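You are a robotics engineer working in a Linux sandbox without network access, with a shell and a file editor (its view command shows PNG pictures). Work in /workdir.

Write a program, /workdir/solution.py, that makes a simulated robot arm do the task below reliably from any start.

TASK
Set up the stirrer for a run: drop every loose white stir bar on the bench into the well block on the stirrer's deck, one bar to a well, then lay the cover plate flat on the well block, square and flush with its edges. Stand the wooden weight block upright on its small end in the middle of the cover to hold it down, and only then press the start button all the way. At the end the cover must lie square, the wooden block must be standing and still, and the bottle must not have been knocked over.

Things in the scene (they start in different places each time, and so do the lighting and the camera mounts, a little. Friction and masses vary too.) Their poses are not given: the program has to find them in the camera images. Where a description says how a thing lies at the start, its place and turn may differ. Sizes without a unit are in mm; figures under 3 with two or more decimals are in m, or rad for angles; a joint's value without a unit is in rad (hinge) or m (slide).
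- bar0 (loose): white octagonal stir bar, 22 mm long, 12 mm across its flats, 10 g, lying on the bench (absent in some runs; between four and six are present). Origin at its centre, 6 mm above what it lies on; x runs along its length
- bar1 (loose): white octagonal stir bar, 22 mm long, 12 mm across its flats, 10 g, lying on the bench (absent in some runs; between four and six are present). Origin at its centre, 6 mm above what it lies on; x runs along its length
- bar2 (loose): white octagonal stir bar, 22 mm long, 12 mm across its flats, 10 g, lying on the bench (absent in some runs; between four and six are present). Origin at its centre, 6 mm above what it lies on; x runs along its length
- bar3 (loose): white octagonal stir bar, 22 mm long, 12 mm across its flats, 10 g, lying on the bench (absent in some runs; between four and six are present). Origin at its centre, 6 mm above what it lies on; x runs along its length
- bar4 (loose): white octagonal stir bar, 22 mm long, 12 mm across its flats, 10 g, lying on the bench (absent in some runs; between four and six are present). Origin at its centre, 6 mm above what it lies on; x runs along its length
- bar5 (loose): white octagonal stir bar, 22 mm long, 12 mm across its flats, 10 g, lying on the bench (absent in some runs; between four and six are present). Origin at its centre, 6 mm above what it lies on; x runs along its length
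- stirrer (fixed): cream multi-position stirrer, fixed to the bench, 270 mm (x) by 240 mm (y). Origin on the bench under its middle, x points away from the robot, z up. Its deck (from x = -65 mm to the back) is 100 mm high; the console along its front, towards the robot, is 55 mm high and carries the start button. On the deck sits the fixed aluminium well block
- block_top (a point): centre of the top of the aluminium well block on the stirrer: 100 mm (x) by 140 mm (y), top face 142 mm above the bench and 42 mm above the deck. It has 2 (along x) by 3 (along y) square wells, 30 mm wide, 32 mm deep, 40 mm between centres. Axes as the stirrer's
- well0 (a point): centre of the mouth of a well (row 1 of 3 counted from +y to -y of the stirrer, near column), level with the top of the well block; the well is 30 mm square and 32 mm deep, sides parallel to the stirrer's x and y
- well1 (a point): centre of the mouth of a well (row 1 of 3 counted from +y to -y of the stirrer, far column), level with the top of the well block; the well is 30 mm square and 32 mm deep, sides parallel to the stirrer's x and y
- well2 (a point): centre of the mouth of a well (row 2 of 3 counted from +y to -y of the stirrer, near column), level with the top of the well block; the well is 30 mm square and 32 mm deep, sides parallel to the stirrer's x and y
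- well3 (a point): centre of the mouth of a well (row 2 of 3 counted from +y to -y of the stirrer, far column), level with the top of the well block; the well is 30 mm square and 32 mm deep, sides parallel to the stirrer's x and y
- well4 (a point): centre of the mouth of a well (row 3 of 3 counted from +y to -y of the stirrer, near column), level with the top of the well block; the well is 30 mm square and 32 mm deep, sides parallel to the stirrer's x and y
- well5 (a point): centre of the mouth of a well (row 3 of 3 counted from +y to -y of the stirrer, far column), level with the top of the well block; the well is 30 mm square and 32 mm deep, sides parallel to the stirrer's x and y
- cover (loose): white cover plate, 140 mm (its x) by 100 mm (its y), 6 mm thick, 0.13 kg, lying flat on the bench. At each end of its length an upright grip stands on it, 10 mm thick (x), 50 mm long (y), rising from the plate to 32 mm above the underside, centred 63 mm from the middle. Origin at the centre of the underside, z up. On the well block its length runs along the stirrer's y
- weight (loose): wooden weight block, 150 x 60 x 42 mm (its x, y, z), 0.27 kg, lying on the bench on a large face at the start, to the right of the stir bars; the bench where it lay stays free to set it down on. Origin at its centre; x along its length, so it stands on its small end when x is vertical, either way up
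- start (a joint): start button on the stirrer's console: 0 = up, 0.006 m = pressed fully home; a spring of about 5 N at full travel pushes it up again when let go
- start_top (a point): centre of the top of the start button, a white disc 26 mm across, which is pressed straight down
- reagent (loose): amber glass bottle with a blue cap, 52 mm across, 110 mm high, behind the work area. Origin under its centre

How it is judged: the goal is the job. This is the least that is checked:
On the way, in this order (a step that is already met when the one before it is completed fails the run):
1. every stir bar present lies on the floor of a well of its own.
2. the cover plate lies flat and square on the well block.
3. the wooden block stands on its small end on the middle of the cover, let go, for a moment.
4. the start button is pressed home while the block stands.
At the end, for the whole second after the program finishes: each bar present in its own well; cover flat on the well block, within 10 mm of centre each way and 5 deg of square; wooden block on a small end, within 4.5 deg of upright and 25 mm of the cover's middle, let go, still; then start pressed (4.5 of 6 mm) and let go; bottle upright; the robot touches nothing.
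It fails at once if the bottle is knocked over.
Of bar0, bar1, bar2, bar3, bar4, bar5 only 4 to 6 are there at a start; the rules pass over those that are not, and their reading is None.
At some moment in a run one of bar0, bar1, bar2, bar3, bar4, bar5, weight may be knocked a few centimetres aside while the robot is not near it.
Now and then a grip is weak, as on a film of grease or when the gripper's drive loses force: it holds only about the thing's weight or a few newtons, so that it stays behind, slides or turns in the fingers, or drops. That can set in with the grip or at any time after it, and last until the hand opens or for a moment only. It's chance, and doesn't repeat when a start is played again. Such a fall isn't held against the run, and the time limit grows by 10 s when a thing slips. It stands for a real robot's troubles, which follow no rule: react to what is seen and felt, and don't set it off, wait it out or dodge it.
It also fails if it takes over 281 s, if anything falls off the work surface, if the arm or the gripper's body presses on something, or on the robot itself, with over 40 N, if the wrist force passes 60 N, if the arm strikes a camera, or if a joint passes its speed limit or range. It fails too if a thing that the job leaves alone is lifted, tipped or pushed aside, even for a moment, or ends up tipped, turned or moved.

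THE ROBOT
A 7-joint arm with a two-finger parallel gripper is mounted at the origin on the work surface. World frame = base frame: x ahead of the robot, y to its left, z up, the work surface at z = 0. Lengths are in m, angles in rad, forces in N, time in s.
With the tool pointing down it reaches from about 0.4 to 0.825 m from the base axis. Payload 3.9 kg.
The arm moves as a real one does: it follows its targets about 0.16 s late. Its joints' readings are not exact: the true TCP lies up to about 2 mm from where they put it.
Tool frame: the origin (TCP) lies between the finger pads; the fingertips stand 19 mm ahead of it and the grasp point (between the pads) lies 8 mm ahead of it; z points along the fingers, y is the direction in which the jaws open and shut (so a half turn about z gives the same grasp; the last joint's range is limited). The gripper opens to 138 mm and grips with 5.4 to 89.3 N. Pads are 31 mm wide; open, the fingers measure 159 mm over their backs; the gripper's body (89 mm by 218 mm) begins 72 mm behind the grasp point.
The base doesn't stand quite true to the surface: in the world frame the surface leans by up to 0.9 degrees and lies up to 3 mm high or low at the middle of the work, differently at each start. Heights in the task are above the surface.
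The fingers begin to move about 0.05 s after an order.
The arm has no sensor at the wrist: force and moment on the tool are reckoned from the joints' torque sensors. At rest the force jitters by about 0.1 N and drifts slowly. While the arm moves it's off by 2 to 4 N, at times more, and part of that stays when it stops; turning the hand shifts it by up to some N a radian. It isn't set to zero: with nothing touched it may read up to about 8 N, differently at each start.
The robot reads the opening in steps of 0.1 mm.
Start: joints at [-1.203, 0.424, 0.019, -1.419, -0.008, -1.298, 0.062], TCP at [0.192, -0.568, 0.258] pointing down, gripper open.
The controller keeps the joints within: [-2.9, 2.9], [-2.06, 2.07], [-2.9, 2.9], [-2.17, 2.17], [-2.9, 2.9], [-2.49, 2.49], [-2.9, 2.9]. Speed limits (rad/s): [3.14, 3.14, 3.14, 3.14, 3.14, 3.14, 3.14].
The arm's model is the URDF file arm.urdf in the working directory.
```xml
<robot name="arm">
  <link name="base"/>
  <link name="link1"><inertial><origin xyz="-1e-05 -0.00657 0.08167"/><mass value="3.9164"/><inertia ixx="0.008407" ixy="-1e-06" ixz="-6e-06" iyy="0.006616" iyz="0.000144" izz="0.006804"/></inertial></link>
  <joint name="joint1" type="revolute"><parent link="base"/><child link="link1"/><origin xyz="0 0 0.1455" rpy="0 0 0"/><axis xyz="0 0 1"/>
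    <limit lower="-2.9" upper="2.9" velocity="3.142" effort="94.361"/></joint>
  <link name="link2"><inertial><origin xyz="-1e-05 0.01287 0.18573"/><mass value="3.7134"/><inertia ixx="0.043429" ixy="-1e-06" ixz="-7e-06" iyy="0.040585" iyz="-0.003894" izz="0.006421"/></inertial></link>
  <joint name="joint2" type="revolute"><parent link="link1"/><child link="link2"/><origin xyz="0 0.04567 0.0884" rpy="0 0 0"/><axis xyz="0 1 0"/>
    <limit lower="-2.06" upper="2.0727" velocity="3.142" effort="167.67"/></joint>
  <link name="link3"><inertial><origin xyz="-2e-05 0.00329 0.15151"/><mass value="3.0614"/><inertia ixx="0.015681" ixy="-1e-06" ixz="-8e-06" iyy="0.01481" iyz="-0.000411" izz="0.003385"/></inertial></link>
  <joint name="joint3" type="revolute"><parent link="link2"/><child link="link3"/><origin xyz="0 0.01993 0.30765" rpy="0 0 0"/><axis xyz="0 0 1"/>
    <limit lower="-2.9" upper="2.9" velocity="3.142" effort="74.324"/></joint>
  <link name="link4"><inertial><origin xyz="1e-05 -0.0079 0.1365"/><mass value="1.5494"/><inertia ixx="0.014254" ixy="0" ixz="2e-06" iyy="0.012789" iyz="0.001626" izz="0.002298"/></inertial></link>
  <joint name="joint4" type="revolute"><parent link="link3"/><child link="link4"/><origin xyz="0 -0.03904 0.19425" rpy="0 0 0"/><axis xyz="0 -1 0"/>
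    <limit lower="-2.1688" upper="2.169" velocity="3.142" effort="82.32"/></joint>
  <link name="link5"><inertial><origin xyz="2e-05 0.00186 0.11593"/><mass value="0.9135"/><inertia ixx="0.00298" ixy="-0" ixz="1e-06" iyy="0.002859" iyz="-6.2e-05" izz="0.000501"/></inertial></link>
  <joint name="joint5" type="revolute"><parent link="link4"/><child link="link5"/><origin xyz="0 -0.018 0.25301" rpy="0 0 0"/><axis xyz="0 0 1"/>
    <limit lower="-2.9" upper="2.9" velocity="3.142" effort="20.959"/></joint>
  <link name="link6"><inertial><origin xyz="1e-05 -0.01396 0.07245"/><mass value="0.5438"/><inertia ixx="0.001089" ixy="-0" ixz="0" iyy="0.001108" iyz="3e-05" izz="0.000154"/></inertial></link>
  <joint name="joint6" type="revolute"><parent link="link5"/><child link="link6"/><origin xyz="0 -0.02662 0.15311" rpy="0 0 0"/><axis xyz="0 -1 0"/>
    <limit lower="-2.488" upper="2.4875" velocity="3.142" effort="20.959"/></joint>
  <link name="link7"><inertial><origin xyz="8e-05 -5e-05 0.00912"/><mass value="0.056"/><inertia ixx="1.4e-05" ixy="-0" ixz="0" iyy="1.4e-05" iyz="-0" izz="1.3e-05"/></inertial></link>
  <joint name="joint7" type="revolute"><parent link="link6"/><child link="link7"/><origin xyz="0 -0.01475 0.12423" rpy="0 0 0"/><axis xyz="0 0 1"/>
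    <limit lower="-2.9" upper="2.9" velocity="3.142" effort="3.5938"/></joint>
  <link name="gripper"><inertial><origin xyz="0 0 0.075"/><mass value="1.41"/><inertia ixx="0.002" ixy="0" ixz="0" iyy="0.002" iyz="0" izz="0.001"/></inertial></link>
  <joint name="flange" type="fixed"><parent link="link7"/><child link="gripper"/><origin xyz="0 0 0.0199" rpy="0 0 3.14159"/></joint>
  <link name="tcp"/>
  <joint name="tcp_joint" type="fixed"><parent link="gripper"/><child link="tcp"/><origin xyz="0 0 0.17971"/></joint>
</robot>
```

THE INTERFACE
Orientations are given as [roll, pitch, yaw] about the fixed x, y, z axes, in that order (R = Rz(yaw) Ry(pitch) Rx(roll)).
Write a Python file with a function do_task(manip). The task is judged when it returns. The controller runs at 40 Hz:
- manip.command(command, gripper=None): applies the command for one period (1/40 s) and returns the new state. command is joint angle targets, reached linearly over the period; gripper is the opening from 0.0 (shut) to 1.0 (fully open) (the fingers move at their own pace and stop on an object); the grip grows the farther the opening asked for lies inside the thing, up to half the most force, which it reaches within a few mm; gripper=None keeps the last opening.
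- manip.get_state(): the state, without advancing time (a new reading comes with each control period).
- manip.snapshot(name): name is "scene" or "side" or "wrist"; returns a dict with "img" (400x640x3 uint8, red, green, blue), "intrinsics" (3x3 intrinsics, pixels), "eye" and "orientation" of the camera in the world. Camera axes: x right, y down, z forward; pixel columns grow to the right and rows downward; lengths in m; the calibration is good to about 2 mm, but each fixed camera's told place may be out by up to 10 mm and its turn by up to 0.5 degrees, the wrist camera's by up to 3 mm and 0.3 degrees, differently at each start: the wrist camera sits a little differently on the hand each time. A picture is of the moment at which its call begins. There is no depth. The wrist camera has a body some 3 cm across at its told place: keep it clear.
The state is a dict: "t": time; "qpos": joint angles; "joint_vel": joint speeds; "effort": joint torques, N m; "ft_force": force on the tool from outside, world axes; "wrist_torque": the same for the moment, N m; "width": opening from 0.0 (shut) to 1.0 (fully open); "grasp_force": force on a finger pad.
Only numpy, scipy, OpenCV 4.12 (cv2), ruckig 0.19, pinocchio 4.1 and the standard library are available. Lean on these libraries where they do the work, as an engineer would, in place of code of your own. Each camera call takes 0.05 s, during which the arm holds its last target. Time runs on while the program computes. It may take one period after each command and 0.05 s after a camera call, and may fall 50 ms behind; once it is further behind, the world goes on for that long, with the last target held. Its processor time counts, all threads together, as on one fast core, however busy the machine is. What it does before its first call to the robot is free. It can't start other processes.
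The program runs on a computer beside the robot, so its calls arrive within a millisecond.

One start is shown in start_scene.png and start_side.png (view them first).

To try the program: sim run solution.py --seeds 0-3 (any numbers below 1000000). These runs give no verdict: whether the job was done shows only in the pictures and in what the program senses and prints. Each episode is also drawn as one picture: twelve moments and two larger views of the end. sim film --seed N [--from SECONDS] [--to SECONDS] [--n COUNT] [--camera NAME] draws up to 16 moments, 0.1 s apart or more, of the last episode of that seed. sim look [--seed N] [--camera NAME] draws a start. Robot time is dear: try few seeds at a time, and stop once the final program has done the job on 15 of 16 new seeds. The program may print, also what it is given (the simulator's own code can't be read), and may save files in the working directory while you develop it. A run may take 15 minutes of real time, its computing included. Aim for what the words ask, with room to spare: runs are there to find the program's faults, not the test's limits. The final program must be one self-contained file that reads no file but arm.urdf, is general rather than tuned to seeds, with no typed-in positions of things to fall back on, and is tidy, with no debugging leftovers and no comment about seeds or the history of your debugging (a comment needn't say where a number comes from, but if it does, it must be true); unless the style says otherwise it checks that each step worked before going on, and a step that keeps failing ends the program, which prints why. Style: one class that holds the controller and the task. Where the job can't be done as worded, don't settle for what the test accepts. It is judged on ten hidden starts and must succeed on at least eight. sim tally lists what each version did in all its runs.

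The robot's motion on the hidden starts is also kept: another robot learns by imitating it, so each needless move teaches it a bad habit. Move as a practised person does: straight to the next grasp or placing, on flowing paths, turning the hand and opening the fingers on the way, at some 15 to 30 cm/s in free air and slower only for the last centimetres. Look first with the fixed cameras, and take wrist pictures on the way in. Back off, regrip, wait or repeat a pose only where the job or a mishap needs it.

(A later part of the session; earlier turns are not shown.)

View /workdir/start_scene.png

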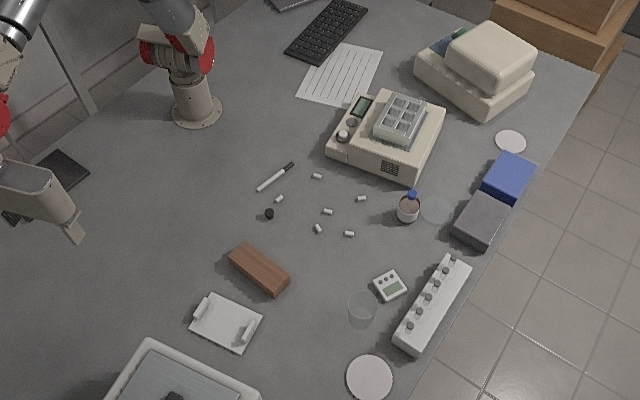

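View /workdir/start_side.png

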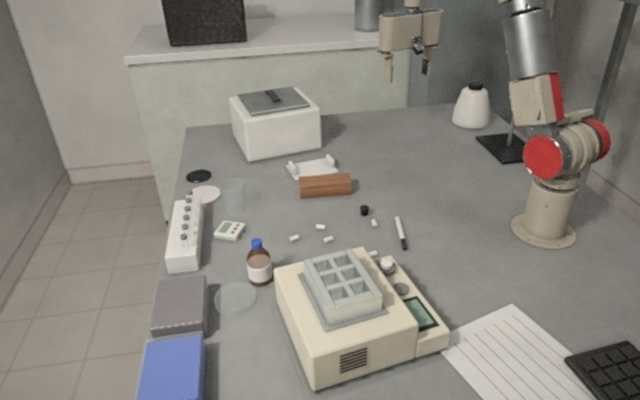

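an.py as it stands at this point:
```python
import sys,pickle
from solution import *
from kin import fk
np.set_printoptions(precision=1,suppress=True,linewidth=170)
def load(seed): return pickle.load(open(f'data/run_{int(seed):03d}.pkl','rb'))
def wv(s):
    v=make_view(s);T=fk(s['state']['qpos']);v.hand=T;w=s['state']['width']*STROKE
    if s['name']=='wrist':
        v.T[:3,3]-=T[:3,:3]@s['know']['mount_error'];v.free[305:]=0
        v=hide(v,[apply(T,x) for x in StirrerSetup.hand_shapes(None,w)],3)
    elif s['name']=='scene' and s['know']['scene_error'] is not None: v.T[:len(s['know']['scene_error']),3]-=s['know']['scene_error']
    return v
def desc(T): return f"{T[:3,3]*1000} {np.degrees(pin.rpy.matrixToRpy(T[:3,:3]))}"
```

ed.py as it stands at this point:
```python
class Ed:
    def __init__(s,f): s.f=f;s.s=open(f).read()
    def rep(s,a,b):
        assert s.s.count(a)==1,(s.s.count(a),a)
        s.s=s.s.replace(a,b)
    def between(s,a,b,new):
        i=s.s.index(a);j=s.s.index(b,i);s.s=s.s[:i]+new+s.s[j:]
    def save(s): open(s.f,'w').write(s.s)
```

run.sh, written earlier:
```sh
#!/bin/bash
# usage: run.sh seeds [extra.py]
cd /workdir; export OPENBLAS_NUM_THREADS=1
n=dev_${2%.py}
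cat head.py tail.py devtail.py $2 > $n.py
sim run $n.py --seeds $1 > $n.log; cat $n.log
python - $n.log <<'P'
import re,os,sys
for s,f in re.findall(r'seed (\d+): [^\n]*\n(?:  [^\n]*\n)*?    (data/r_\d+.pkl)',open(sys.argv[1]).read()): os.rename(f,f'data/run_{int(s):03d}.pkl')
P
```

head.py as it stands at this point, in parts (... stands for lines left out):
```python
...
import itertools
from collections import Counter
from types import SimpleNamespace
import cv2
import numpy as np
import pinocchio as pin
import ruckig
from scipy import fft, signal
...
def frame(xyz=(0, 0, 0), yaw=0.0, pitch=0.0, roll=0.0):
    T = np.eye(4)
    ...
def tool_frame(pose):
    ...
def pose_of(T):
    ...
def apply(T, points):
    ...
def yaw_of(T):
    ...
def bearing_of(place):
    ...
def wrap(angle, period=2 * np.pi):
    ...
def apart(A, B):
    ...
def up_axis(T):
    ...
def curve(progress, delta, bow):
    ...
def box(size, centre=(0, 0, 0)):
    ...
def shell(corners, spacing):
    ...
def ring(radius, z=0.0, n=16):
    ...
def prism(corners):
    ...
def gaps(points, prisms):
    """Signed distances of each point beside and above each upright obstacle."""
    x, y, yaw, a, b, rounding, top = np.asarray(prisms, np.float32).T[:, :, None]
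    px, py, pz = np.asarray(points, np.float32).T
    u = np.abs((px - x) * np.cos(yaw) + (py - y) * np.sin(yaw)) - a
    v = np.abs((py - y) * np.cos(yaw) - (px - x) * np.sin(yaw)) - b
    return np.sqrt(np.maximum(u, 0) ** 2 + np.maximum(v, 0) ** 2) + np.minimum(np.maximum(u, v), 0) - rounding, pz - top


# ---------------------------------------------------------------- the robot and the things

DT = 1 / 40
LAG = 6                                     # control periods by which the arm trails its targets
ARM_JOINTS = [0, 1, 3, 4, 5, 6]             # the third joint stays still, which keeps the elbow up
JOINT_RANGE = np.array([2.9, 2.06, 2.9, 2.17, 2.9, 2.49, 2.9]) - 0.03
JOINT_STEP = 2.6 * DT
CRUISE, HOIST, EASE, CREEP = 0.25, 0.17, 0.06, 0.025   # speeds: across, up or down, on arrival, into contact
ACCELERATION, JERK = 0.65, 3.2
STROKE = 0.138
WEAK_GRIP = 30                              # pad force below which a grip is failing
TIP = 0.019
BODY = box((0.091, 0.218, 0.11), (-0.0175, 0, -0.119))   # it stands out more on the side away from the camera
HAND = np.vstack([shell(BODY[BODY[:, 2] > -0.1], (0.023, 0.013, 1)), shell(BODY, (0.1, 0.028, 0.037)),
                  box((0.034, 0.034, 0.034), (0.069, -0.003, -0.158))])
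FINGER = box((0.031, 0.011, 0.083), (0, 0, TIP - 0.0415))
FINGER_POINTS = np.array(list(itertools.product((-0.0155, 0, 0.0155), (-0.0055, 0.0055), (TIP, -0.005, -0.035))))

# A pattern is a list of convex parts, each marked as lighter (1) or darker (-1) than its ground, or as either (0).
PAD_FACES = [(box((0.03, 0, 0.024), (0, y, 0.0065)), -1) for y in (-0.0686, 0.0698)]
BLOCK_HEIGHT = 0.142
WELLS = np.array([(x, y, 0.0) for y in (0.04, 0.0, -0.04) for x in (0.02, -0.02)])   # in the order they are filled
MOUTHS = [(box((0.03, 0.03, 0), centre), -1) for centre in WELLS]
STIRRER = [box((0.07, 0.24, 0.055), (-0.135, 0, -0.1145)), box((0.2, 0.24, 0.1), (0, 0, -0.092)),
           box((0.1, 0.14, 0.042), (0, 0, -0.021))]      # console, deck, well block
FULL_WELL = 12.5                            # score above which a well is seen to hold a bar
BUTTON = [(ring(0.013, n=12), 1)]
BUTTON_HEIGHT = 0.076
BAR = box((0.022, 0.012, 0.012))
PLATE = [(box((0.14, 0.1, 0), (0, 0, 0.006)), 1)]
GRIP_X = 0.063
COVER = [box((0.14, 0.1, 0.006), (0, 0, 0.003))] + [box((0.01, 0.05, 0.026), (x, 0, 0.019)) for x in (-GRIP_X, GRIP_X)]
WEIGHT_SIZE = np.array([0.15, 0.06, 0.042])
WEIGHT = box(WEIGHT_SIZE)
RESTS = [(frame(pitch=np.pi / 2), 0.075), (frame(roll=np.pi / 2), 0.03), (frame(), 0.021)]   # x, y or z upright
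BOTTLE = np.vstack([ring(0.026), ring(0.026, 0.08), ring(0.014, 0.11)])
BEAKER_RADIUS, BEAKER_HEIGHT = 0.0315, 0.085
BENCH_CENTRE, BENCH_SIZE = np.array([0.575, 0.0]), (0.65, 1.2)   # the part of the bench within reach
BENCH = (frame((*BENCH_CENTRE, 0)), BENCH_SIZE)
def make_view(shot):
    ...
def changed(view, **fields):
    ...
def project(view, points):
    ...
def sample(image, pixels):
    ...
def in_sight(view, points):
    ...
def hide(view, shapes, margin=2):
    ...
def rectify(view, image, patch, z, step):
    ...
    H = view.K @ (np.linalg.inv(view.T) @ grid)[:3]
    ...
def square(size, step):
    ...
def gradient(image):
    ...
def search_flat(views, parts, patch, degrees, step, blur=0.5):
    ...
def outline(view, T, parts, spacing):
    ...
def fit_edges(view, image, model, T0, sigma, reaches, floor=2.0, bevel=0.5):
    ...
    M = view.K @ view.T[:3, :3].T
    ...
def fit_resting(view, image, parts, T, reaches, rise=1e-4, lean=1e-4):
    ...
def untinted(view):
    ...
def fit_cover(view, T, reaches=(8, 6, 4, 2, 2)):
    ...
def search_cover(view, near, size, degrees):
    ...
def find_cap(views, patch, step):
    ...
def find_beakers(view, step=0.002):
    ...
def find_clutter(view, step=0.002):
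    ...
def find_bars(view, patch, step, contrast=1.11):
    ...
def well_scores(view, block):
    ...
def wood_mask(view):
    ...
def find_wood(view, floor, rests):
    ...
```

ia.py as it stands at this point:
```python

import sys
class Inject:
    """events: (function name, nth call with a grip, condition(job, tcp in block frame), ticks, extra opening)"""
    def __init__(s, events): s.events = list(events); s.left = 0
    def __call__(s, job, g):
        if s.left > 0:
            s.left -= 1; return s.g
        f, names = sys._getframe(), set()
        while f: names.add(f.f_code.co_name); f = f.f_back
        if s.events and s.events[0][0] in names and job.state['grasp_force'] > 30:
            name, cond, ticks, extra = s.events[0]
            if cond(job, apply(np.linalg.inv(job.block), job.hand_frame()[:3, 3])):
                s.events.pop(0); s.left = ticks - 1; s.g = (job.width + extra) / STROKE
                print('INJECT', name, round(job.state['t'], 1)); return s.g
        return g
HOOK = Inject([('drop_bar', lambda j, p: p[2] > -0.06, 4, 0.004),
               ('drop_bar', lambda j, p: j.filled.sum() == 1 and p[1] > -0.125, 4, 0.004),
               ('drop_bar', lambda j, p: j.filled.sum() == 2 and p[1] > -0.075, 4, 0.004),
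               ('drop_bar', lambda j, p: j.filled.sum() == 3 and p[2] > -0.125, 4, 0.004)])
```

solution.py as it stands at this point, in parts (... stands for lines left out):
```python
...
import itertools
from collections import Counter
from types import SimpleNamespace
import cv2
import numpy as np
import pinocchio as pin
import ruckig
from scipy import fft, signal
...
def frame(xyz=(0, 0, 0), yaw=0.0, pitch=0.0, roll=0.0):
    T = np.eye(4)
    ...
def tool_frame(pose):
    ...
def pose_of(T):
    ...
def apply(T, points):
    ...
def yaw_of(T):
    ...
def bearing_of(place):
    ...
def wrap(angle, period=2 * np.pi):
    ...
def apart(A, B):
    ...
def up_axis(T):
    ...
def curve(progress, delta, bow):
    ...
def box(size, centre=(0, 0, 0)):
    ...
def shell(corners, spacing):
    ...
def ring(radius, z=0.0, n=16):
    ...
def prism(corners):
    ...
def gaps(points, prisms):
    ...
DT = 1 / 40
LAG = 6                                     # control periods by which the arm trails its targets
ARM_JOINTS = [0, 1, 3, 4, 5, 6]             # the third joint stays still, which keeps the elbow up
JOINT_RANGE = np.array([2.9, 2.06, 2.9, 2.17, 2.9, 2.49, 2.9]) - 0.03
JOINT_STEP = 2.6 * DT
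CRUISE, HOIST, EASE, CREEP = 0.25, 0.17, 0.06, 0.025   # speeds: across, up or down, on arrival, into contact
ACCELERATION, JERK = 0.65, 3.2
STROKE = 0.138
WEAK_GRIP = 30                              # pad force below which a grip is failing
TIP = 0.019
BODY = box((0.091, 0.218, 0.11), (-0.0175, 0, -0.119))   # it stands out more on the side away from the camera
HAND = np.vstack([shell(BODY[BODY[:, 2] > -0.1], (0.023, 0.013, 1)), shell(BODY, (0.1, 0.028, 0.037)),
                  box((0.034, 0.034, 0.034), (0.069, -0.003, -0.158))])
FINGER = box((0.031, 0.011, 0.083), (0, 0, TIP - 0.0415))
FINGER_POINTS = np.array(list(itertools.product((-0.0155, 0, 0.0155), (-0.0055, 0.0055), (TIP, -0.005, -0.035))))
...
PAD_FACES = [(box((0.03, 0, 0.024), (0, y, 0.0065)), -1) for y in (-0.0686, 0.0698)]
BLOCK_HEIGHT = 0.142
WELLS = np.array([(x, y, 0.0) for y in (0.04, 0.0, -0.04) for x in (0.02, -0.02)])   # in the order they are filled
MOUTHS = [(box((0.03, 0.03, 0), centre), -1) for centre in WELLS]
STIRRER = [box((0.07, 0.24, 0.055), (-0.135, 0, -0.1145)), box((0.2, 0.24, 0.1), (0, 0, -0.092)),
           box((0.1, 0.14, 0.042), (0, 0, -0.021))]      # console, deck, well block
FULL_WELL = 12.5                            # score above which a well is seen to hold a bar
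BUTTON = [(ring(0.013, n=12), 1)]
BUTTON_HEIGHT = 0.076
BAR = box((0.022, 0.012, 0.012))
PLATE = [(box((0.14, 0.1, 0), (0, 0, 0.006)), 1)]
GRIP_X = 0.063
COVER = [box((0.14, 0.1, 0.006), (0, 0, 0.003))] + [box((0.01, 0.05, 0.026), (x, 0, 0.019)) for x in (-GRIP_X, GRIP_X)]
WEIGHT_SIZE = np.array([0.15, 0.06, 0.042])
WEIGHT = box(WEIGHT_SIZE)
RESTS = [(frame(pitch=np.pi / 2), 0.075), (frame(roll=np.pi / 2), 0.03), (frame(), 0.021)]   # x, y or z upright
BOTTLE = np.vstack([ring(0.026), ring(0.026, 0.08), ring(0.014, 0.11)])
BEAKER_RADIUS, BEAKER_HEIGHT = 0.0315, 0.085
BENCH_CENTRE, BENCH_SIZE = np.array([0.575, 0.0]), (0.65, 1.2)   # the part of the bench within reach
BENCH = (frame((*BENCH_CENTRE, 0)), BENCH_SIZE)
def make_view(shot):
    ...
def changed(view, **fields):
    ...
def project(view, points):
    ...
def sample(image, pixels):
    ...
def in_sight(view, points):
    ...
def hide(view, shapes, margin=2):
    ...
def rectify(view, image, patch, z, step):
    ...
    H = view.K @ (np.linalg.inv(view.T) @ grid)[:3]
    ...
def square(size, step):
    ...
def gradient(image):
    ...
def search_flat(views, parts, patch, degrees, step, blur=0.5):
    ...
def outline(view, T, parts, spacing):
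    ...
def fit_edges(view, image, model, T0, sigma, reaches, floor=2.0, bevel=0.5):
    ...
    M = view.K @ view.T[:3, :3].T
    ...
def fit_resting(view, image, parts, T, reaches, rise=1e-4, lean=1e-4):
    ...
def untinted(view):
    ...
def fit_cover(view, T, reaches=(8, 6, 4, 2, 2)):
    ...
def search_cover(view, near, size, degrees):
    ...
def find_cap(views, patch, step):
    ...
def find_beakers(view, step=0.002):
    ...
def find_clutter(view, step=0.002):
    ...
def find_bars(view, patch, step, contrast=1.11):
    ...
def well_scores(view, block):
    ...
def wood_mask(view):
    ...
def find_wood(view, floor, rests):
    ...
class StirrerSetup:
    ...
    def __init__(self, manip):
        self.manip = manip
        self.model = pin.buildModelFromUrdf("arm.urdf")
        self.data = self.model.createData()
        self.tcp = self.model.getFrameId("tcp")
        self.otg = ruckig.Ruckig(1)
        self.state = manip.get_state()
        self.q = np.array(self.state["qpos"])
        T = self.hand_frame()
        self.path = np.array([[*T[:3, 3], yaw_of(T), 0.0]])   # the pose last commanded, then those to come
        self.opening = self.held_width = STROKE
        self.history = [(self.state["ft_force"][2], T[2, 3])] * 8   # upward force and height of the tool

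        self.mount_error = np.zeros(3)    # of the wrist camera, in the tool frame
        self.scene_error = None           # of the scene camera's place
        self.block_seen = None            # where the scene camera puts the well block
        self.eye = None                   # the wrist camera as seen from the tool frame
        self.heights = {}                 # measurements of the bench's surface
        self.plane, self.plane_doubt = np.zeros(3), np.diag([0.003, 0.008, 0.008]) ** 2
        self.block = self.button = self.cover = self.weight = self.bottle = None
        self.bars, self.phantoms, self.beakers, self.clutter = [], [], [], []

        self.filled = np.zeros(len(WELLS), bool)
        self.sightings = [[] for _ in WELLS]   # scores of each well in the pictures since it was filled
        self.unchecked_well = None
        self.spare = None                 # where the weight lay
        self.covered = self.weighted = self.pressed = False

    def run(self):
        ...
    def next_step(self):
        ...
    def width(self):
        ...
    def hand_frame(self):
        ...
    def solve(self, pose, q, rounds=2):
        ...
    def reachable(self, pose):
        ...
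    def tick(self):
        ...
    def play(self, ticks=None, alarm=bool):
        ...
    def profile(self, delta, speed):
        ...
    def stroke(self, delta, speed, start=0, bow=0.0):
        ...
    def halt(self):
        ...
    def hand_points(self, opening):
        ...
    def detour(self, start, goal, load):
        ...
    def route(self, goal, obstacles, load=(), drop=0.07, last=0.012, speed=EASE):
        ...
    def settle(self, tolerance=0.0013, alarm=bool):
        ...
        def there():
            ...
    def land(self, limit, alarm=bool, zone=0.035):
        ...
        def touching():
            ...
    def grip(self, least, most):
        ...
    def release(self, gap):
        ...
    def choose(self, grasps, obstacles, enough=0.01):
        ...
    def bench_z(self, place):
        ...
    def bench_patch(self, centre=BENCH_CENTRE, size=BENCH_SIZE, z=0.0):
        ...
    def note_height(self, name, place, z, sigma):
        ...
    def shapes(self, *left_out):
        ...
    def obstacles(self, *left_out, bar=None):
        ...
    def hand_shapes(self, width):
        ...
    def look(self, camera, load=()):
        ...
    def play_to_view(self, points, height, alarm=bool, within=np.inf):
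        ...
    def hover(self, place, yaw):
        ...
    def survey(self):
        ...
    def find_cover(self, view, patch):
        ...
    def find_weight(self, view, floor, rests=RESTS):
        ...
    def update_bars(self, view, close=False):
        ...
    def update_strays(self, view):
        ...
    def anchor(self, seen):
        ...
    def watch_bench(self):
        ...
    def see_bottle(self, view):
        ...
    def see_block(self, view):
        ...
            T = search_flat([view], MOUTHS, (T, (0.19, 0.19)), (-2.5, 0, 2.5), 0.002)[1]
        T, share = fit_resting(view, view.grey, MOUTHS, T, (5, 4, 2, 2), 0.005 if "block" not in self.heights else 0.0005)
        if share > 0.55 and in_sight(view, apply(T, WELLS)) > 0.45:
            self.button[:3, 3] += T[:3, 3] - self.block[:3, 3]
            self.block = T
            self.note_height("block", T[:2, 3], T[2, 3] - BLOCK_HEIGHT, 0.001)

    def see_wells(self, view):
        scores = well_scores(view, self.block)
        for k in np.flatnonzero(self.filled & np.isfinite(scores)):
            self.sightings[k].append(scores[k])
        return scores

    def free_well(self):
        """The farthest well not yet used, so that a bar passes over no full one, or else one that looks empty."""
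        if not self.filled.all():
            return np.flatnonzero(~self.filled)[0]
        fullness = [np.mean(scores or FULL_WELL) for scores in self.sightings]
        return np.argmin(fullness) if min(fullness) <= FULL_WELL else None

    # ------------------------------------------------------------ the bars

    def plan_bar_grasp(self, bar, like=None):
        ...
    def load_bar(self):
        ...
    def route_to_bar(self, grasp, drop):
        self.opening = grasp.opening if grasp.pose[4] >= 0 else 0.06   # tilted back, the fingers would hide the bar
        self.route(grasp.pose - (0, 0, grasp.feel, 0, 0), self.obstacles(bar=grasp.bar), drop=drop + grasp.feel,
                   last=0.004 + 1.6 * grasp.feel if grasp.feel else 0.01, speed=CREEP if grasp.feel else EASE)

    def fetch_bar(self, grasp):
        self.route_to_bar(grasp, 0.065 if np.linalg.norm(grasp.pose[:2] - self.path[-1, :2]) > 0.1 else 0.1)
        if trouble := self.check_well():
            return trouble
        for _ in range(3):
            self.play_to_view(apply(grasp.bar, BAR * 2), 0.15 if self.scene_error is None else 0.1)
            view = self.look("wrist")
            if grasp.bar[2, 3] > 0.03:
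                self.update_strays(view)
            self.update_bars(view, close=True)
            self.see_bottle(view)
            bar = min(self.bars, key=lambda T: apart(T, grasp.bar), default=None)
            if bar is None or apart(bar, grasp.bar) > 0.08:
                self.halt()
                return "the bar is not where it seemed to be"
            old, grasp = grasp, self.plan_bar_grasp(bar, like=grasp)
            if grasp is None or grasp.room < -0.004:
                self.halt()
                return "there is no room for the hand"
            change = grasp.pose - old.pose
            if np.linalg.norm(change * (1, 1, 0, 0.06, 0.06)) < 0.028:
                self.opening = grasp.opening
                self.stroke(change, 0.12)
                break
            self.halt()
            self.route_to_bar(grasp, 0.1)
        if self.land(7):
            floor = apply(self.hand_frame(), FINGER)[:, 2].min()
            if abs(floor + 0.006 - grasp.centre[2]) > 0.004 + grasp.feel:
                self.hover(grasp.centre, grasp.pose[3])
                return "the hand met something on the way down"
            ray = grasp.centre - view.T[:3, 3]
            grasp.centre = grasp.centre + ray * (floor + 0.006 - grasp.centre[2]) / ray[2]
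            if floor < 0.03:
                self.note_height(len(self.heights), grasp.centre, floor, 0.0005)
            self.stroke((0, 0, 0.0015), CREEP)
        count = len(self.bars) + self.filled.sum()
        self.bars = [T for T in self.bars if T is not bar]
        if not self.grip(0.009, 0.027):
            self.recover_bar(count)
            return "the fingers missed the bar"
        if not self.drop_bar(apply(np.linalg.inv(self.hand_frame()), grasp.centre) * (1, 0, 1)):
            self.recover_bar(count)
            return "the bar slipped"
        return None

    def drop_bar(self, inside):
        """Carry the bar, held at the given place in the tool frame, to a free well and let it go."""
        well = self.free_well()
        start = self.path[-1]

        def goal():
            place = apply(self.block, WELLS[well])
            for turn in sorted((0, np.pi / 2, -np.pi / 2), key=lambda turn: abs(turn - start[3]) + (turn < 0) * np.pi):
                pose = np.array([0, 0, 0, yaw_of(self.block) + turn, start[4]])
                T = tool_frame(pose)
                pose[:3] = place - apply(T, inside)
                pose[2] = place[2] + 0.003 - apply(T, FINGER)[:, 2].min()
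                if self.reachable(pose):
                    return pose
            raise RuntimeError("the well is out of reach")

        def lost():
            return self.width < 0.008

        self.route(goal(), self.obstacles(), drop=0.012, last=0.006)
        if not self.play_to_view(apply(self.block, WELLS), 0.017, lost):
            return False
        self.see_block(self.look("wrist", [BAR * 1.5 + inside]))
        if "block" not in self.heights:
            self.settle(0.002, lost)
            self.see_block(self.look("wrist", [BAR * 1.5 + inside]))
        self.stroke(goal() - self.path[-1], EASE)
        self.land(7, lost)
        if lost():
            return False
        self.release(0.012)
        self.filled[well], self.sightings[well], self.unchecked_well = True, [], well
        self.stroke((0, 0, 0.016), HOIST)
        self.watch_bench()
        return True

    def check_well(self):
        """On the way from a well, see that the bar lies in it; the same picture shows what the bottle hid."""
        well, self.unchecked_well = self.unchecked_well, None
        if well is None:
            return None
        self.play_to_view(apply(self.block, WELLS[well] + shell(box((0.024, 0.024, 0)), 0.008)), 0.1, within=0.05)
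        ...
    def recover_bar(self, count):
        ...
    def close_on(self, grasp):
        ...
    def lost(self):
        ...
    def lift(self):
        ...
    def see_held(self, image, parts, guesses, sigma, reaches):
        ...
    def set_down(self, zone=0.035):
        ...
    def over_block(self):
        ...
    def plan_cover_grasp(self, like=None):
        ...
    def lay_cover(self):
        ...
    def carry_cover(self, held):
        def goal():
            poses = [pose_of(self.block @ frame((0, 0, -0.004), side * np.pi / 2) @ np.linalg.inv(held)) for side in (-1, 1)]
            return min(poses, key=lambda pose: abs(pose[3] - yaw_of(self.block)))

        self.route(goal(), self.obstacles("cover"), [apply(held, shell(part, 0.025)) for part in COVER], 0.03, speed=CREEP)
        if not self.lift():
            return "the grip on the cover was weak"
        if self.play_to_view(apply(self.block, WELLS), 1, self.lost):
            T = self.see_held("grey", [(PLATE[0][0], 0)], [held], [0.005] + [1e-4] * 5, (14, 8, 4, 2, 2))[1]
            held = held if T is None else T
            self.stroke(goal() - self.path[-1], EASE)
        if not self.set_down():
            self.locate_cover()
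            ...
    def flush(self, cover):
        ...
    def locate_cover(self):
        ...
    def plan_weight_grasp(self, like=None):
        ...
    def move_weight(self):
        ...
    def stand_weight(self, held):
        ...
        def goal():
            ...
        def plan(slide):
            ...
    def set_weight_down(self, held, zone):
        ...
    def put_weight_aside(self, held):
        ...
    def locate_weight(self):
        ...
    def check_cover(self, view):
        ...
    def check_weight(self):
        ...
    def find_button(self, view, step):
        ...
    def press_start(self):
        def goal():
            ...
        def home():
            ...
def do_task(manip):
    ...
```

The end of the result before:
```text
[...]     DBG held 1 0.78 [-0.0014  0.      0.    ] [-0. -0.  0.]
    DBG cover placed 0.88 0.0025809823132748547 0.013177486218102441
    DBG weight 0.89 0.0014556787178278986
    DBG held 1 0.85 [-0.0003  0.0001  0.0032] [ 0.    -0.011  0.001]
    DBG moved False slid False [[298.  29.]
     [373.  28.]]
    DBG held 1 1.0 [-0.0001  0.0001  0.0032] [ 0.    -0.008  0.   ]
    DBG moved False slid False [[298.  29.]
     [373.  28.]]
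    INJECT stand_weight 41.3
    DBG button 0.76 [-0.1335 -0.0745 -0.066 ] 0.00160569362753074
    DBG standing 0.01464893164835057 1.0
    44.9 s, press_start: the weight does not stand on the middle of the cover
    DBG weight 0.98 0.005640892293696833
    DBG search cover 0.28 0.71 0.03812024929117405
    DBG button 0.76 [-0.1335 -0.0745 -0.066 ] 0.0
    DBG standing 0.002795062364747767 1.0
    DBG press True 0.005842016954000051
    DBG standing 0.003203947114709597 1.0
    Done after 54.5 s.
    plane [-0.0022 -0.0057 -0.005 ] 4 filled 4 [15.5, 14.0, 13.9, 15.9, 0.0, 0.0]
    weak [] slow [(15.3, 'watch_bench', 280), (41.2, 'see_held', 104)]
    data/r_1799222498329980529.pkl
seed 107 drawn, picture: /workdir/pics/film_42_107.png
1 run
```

```bash
cd /workdir && export OPENBLAS_NUM_THREADS=1; python show.py 104 0 42 && cp m.png m1.png && python show.py 106 0 14 && cp m.png m2.png
```

View /workdir/m1.png

View /workdir/m2.png

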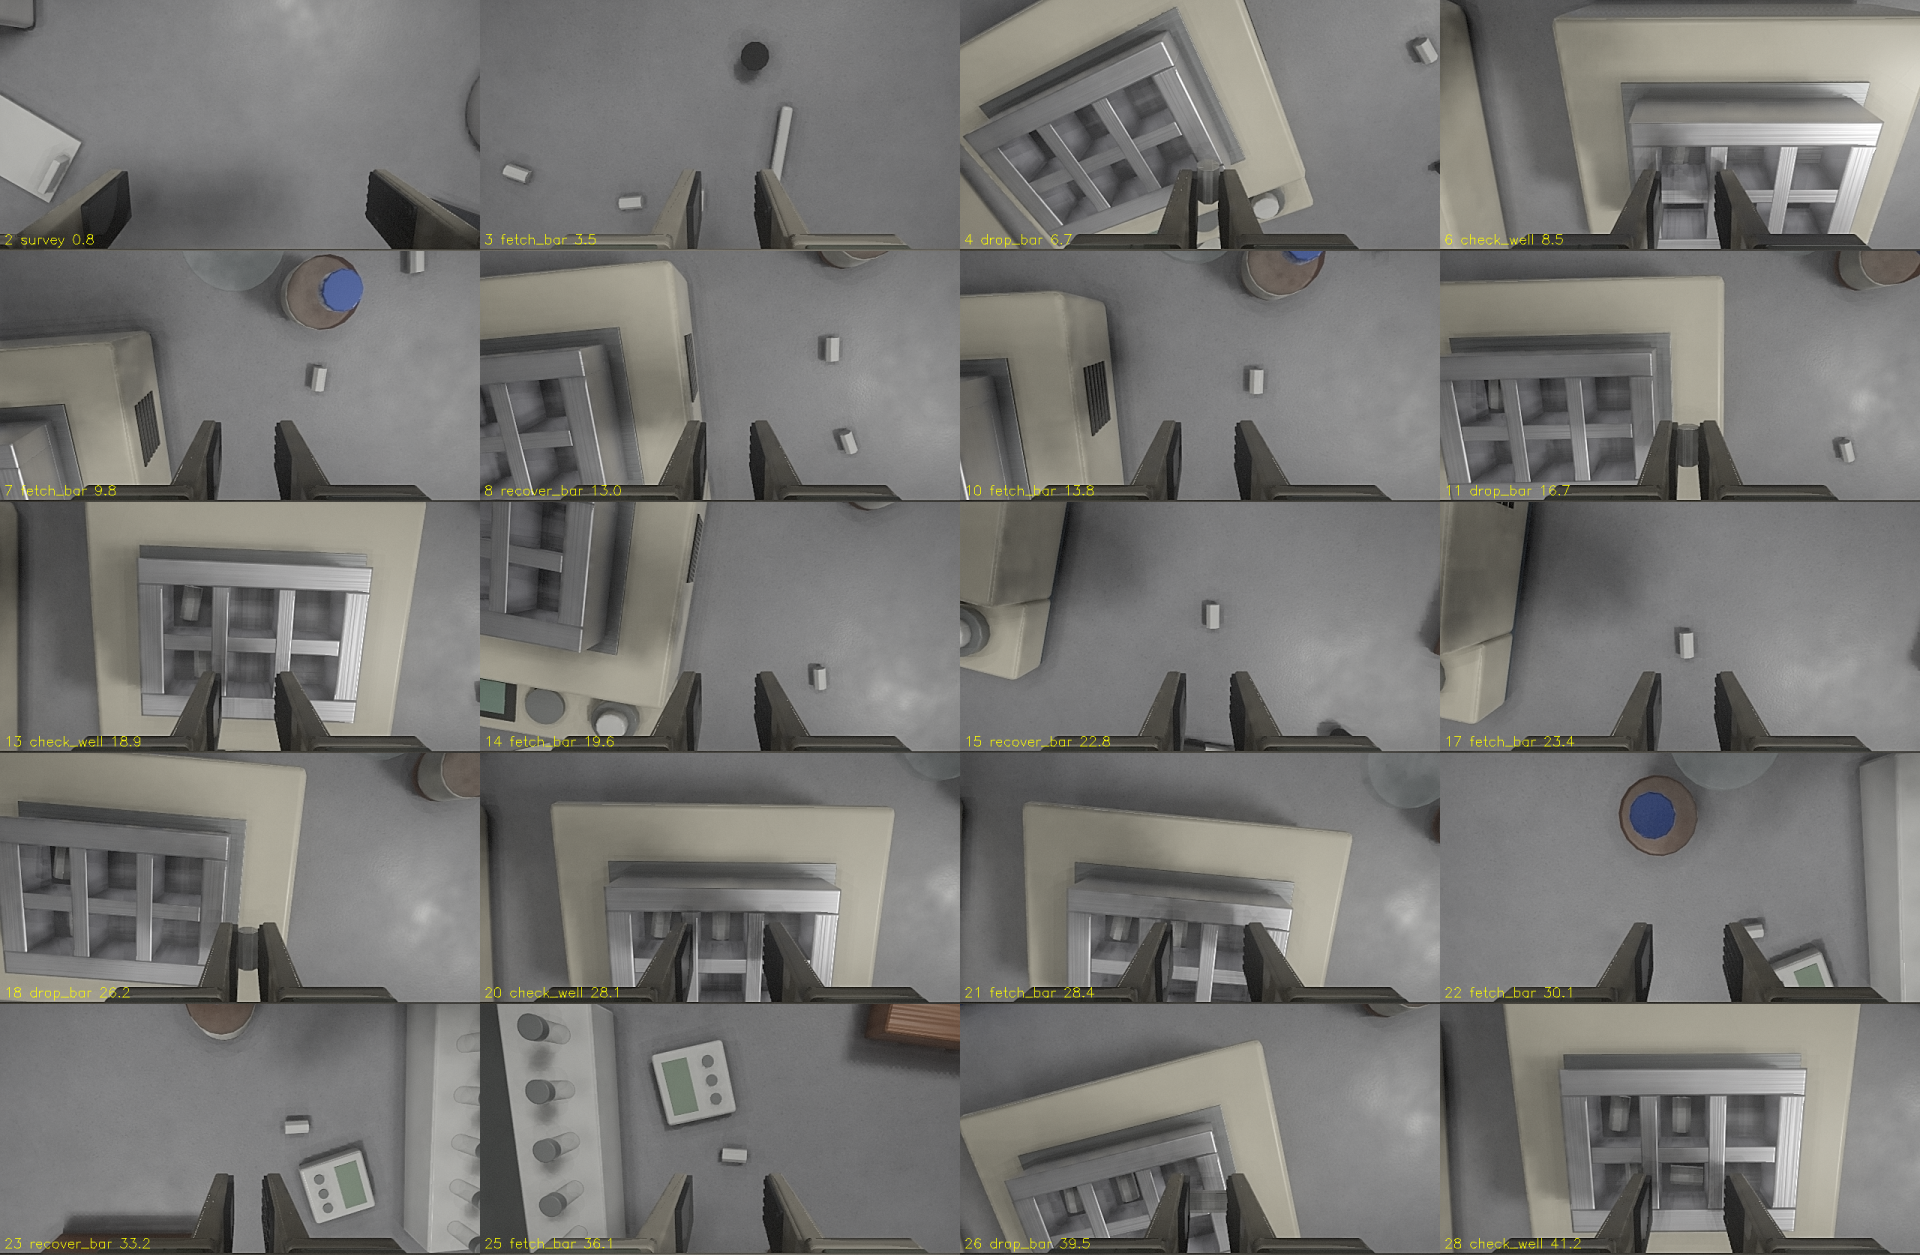

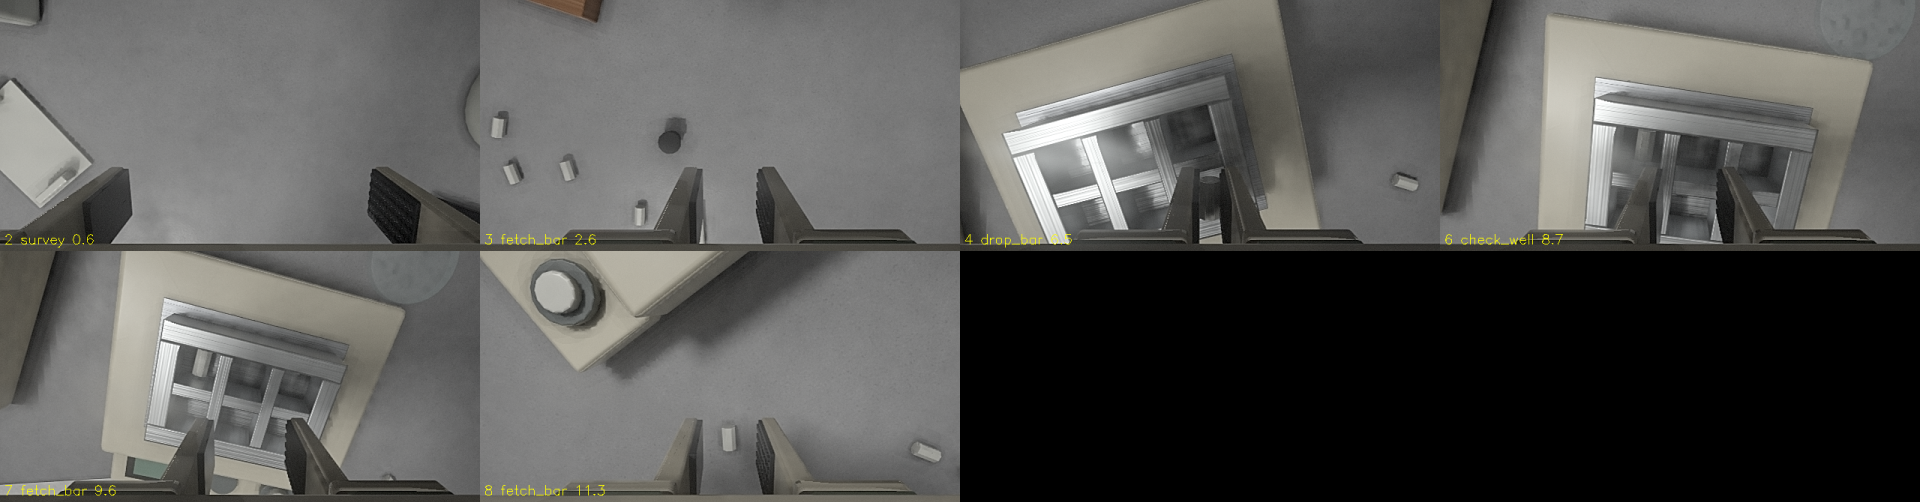

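```bash
cd /workdir && export OPENBLAS_NUM_THREADS=1; cat > b19.py <<'E'
from an import *
rows=[]
for sd in sys.argv[1:]:
    r=load(sd);F=[];E=[];tiles=[]
    for i,s in enumerate(r['shots']):
        if s['name']=='wrist' and s['who'] in('check_well',):
            n=s['know']['filled'].sum();v=wv(s);B=s['know']['block']
            sc=well_scores(v,B)
            for k,f in enumerate(sc):
                if np.isfinite(f): (F if k<n else E).append(f)
            im=rectify(v,s['img'][:,:,::-1].copy()*(v.free[...,None]>0),(B@frame(yaw=-np.pi/2),(.14,.1)),-.024,.0006)[0][::-1].copy()
            for k,w in enumerate(WELLS): cv2.putText(im,'%.0f'%sc[k],(int((.07-w[1])/.0006)-30,12 if w[0]>0 else 162),0,.4,(0,255,255) if k<n else (0,0,255))
            tiles.append(im)
    print(sd,'full',np.sort(F),'\n   empty',np.sort(E))
    rows.append(np.hstack((tiles+[tiles[0]*0]*8)[:7]))
cv2.imwrite('m.png',np.vstack(rows))
E
python b19.py 3 4 5 100 101 102 103 104 105 106 107
```

View /workdir/m.png

```text
3 full [21.6 23.6 24.  25.1 26.4 27.2 28.6 29.2 29.8 30.3 30.3 30.7 31. ] 
   empty [ 5.3  6.8  6.9  7.4  8.1  8.2  8.4  9.   9.8 12. ]
4 full [13.4 13.5 13.8 14.6 15.  15.8 15.8 15.8 16.1 16.2 16.2 16.3 16.6 16.8 17.2] 
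   empty [4.4 5.  5.5 5.9 5.9 6.  6.  6.2 6.5 8.2 9.6]
5 full [23.5 23.9 24.5 24.6 25.  25.8 26.4 26.7 27.5 28.5 37.8] 
   empty [5.9 6.5 6.9 7.  7.7 9.7]
100 full [15.1 15.2 15.4 16.3 16.4 16.7 16.9 17.7 18.1 18.8 18.8 19.  19.3 19.8 23.8 30.5] 
   empty [1.1 1.2 2.3 4.7 5.5]
101 full [ 9.4 12.  13.7 16.2 17.1 17.4 17.7 19.1 19.3 20.3] 
   empty [ 6.7  8.1  8.9  9.4  9.5  9.7 10.2 10.9 11.9]
102 full [16.  16.7 19.  19.2 19.4 19.8 20.9 21.1 21.6 22.5] 
   empty [ 5.2  5.6  7.5  8.   9.4 10.  11. ]
103 full [12.  13.  13.8 13.8 14.1 14.2 15.1 15.2 15.4 15.6 15.7 16.3] 
   empty [2.6 2.6 2.7 3.  3.5 4.8 5.6 5.8]
104 full [ 8.8  9.5 10.  10.1 11.  12.9 14.  15.2] 
   empty [1.8 2.4 2.5 2.9 3.  3.1]
105 full [19.3 21.4 22.  23.9 24.1 24.3 24.4 26.  26.8 27.8 28.1 28.6 28.6 28.6 31.5 33.4 35.4 38.4] 
   empty [ 4.4  5.8  7.5 11.1 13.1]
106 full [ 8.7  9.5 10.6 12.  12.2 12.4 12.6 13.8 14.7 15.2 17.1 21.5] 
   empty [4.2 5.7 6.1 6.5 6.8 7.2]
107 full [11.3 13.1 13.3 13.7 14.1 14.9 15.9 16.9 17.  17.4] 
   empty [ 4.3  5.6  6.3  7.4  7.6  8.2  9.3 14.1]
```

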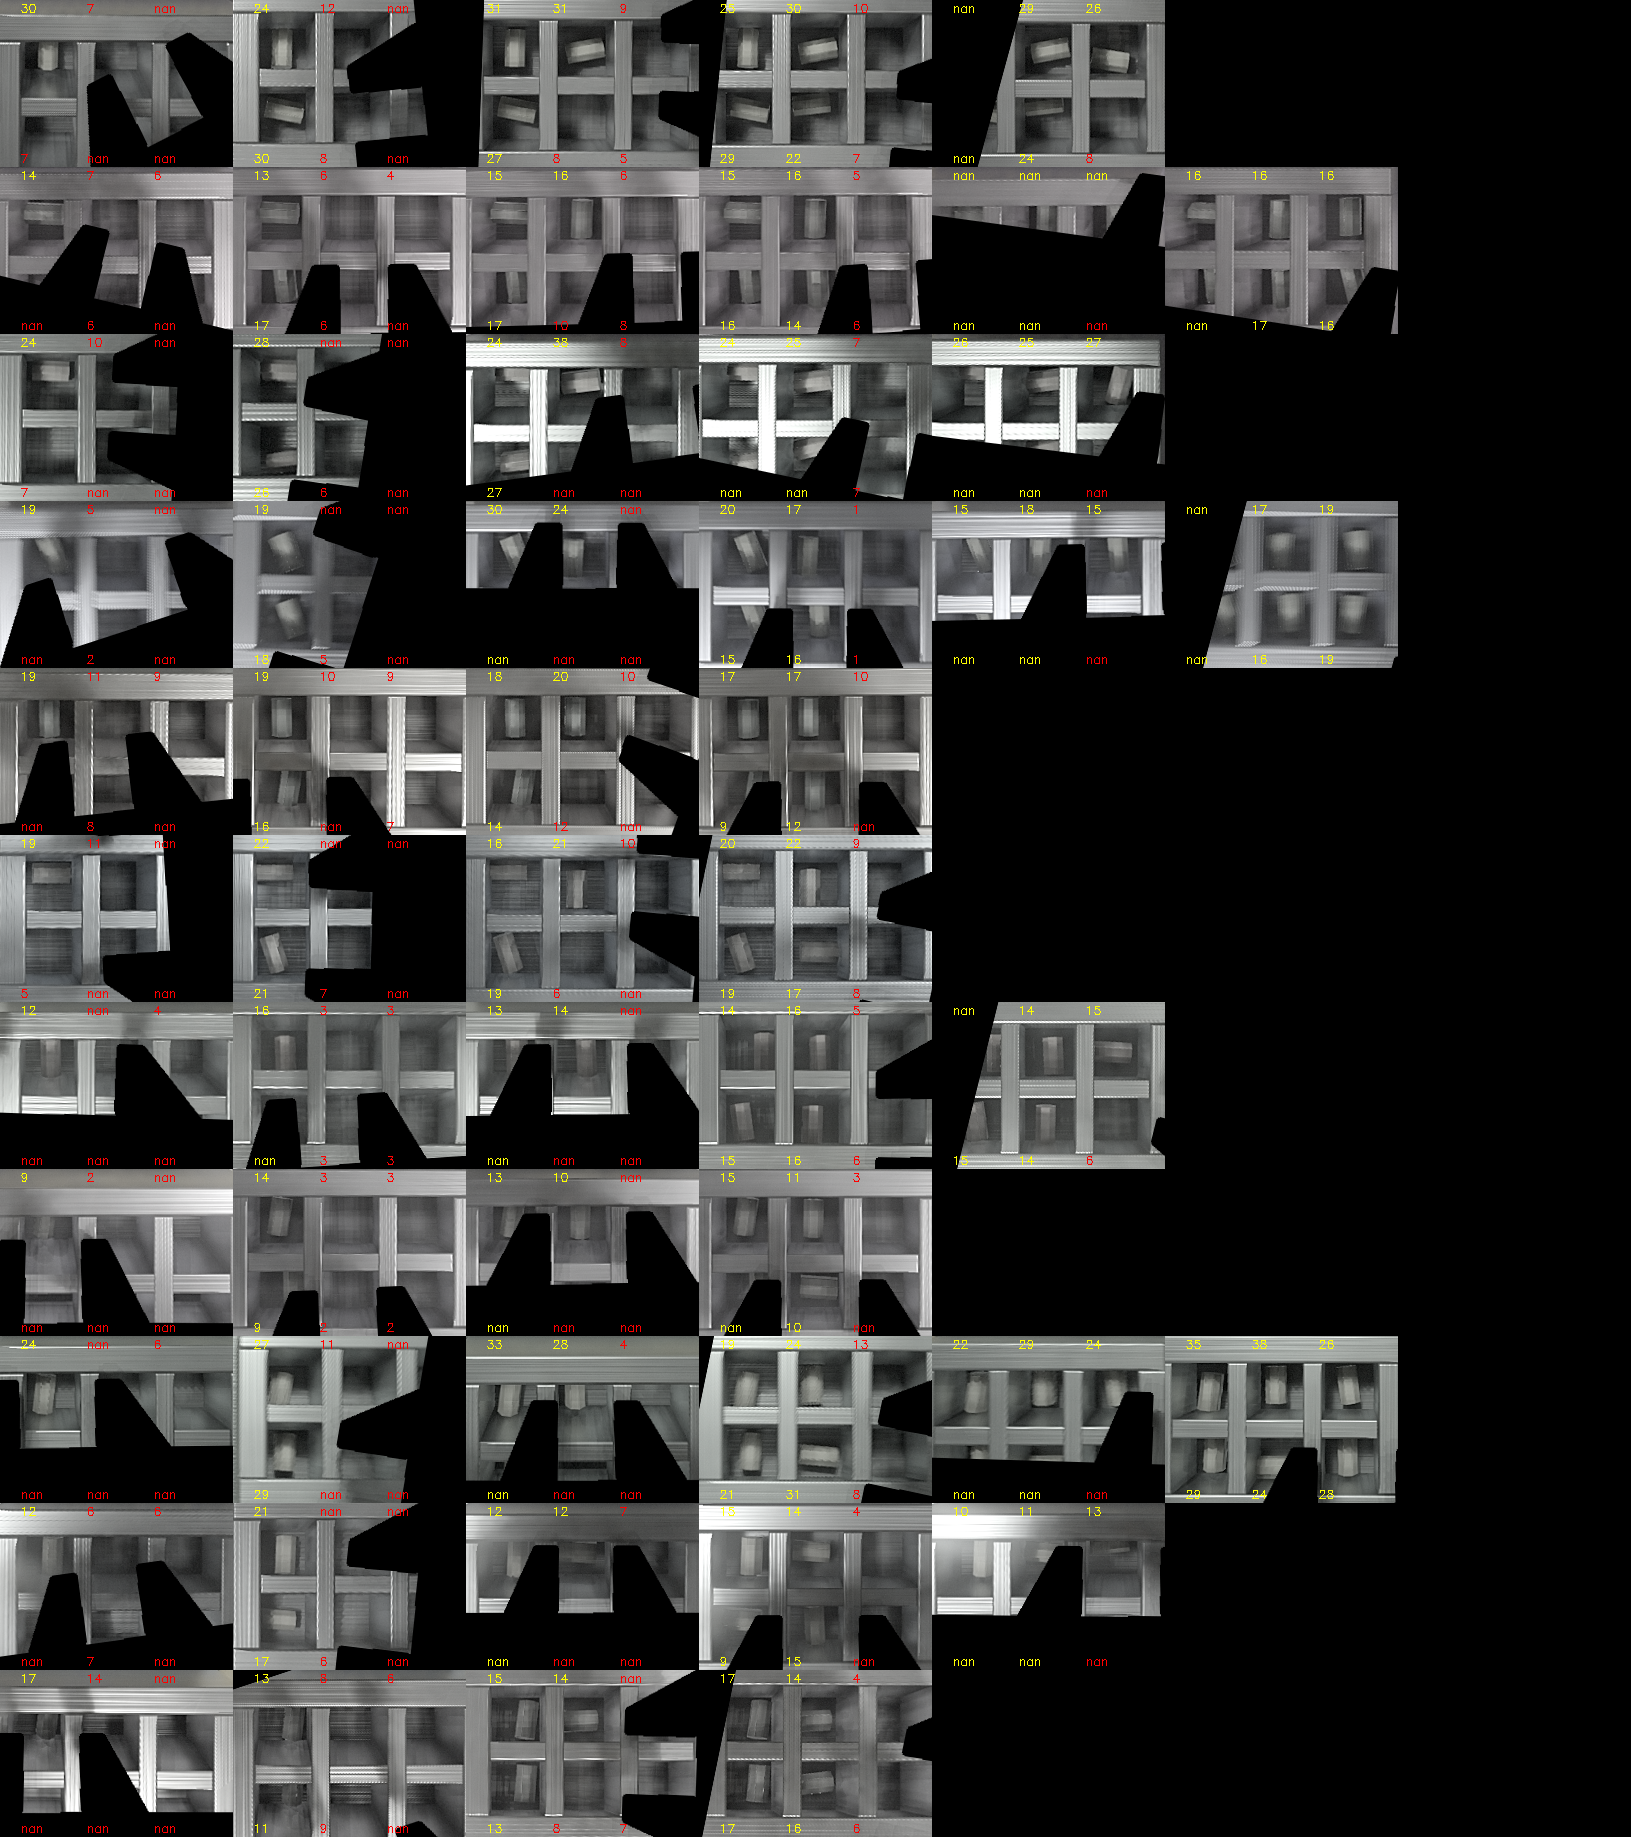

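```bash
cd /workdir && python - <<'E'
from ed import Ed
e=Ed('tail.py')
e.rep("        self.unchecked_well = None\n        self.spare","        self.empty_scores = []\n        self.unchecked_well = None\n        self.spare")
e.between("    def see_wells","    def free_well",'''    def see_wells(self, view):
        """By how much each well scores above the empty ones seen so far; NaN for those out of sight."""
        scores = well_scores(view, self.block)
        self.empty_scores += list(scores[~self.filled & np.isfinite(scores)])
        scores -= np.median(self.empty_scores or np.nan)
        for k in np.flatnonzero(self.filled & np.isfinite(scores)):
            self.sightings[k].append(scores[k])
        return scores

''')
e.rep('''        self.see_block(self.look("wrist", [BAR * 1.5 + inside]))
        if "block" not in''','''        view = self.look("wrist", [BAR * 1.5 + inside])
        self.see_block(view)
        if "block" not in''')
e.rep('''        self.stroke(goal() - self.path[-1], EASE)
        self.land(7, lost)''','''        self.stroke(goal() - self.path[-1], EASE)
        self.tick()
        self.see_wells(view)
        self.land(7, lost)''')
e.rep("        self.opening = grasp.opening if grasp.pose[4] >= 0 else 0.06   # tilted back, the fingers would hide the bar\n","        self.opening = grasp.opening\n")
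e.between("        for _ in range(3):\n            self.play_to_view(apply(grasp.bar","        if self.land(7):",'''        height = 0.15 if self.scene_error is None else 0.099
        for _ in range(4):
            self.play_to_view(apply(grasp.bar, BAR * 2), height)
            view = self.look("wrist")
            if grasp.bar[2, 3] > 0.03:
                self.update_strays(view)
            self.update_bars(view, close=True)
            self.see_bottle(view)
            bar = min(self.bars, key=lambda T: apart(T, grasp.bar), default=None)
            if bar is None or apart(bar, grasp.bar) > 0.08:
                self.halt()
                return "the bar is not where it seemed to be"
            hidden = bar is grasp.bar and height > 0.04
            old, grasp = grasp, self.plan_bar_grasp(bar, like=grasp)
            if grasp is None or grasp.room < -0.004:
                self.halt()
                return "there is no room for the hand"
            change = grasp.pose - old.pose
            if np.linalg.norm(change * (1, 1, 0, 0.06, 0.06)) > (0.028 if height > 0.04 else 0.014):
                self.halt()
                self.route_to_bar(grasp, 0.1)
                height = 0.099
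                continue
            self.opening = grasp.opening
            self.stroke(change, 0.12)
            if not hidden:
                break
            height = 0.04   # a finger hid the bar, which shows between the two on the way down
            self.play(alarm=lambda: self.path[0, 2] - self.path[-1, 2] < 0.06)
''')
e.save()
e=Ed('head.py')
e.rep("FULL_WELL = 12.5                            # score above which a well is seen to hold a bar","FULL_WELL = 3.5                             # lead in score over the empty wells that shows a bar")
e.save()
e=Ed('inj.txt');e.rep("job.state['grasp_force'] > 30","job.state['grasp_force'] > 12");e.save()
E
(cat inj.txt; cat <<'E'
HOOK = Inject([('drop_bar', lambda j, p: p[1] > -0.125, 6, 0.004),
               ('drop_bar', lambda j, p: j.filled.sum() >= 1 and p[1] > -0.08, 6, 0.004),
               ('drop_bar', lambda j, p: j.filled.sum() >= 2 and p[1] > -0.05, 6, 0.004),
               ('drop_bar', lambda j, p: j.filled.sum() >= 3 and p[1] > -0.145, 6, 0.004)])
E
) > ia.py
./run.sh 108-109 ia.py | grep -v "DBG\|^     \["
```

```text
seed 108: ran (74.51 s, 0.18 s of it while the program computed)
  peaks (forces smoothed over 0.04 s; joint_speed as a share of its limit): {'wrist_N': 18.97, 'joint_speed': 0.63}
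  printed:
    INJECT drop_bar 5.7
    9.2 s, load_bar: the bar slipped
    INJECT drop_bar 13.5
    A dropped bar is nowhere to be seen.
    18.2 s, load_bar: the bar slipped
    22.4 s, load_bar: the bar slipped
    INJECT drop_bar 33.0
    34.5 s, load_bar: the bar slipped
    INJECT drop_bar 39.2
    42.6 s, load_bar: the bar slipped
    51.4 s, load_bar: the bar is not where it seemed to be
    Done after 73.0 s.
    plane [0.0028 0.011  0.0061] 4 filled 4 [9.4, 10.8, 0.0, 4.8, 0.0, 8.1]
    weak [(20.9, 22, 19)] slow [(9.2, 'watch_bench', 98), (15.1, 'watch_bench', 87), (17.1, 'watch_bench', 85), (18.3, 'watch_bench', 107), (22.5, 'watch_bench', 67), (34.6, 'watch_bench', 102), (40.7, 'watch_bench', 87), (42.6, 'watch_bench', 118), (49.5, 'watch_bench', 76)]
    data/r_1799222787952912918.pkl
seed 109: ran (30.71 s, 0.06 s of it while the program computed)
  peaks (forces smoothed over 0.04 s; joint_speed as a share of its limit): {'wrist_N': 19.89, 'joint_speed': 0.56}
  printed:
    INJECT drop_bar 5.7
    7.1 s, load_bar: the bar slipped
    7.6 s, load_bar: the bar is not where it seemed to be
    INJECT drop_bar 18.4
    19.8 s, load_bar: the bar slipped
    INJECT drop_bar 25.0
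    26.5 s, load_bar: the bar slipped
    Traceback (most recent call last):
      File "/workdir/dev_ia.py", line 1396, in do_task
        job.run()
        ~~~~~~~^^
      File "/workdir/dev_ia.py", line 460, in run
        trouble = step()
      File "/workdir/dev_ia.py", line 1131, in lay_cover
        raise RuntimeError(f"only {self.filled.sum()} bars were found")
    RuntimeError: only 3 bars were found
    
    plane [ 0.0006  0.0033 -0.0155] 3 filled 3 [12.5, 0.0, 0.0, 0.0, 0.0, 8.6]
    weak [] slow [(13.4, 'watch_bench', 60), (19.8, 'watch_bench', 97), (26.6, 'watch_bench', 97)]
    data/r_1799222718723240265.pkl
seed 108 drawn, picture: /workdir/pics/film_47_108.png
seed 109 drawn, picture: /workdir/pics/film_47_109.png
2 run
```

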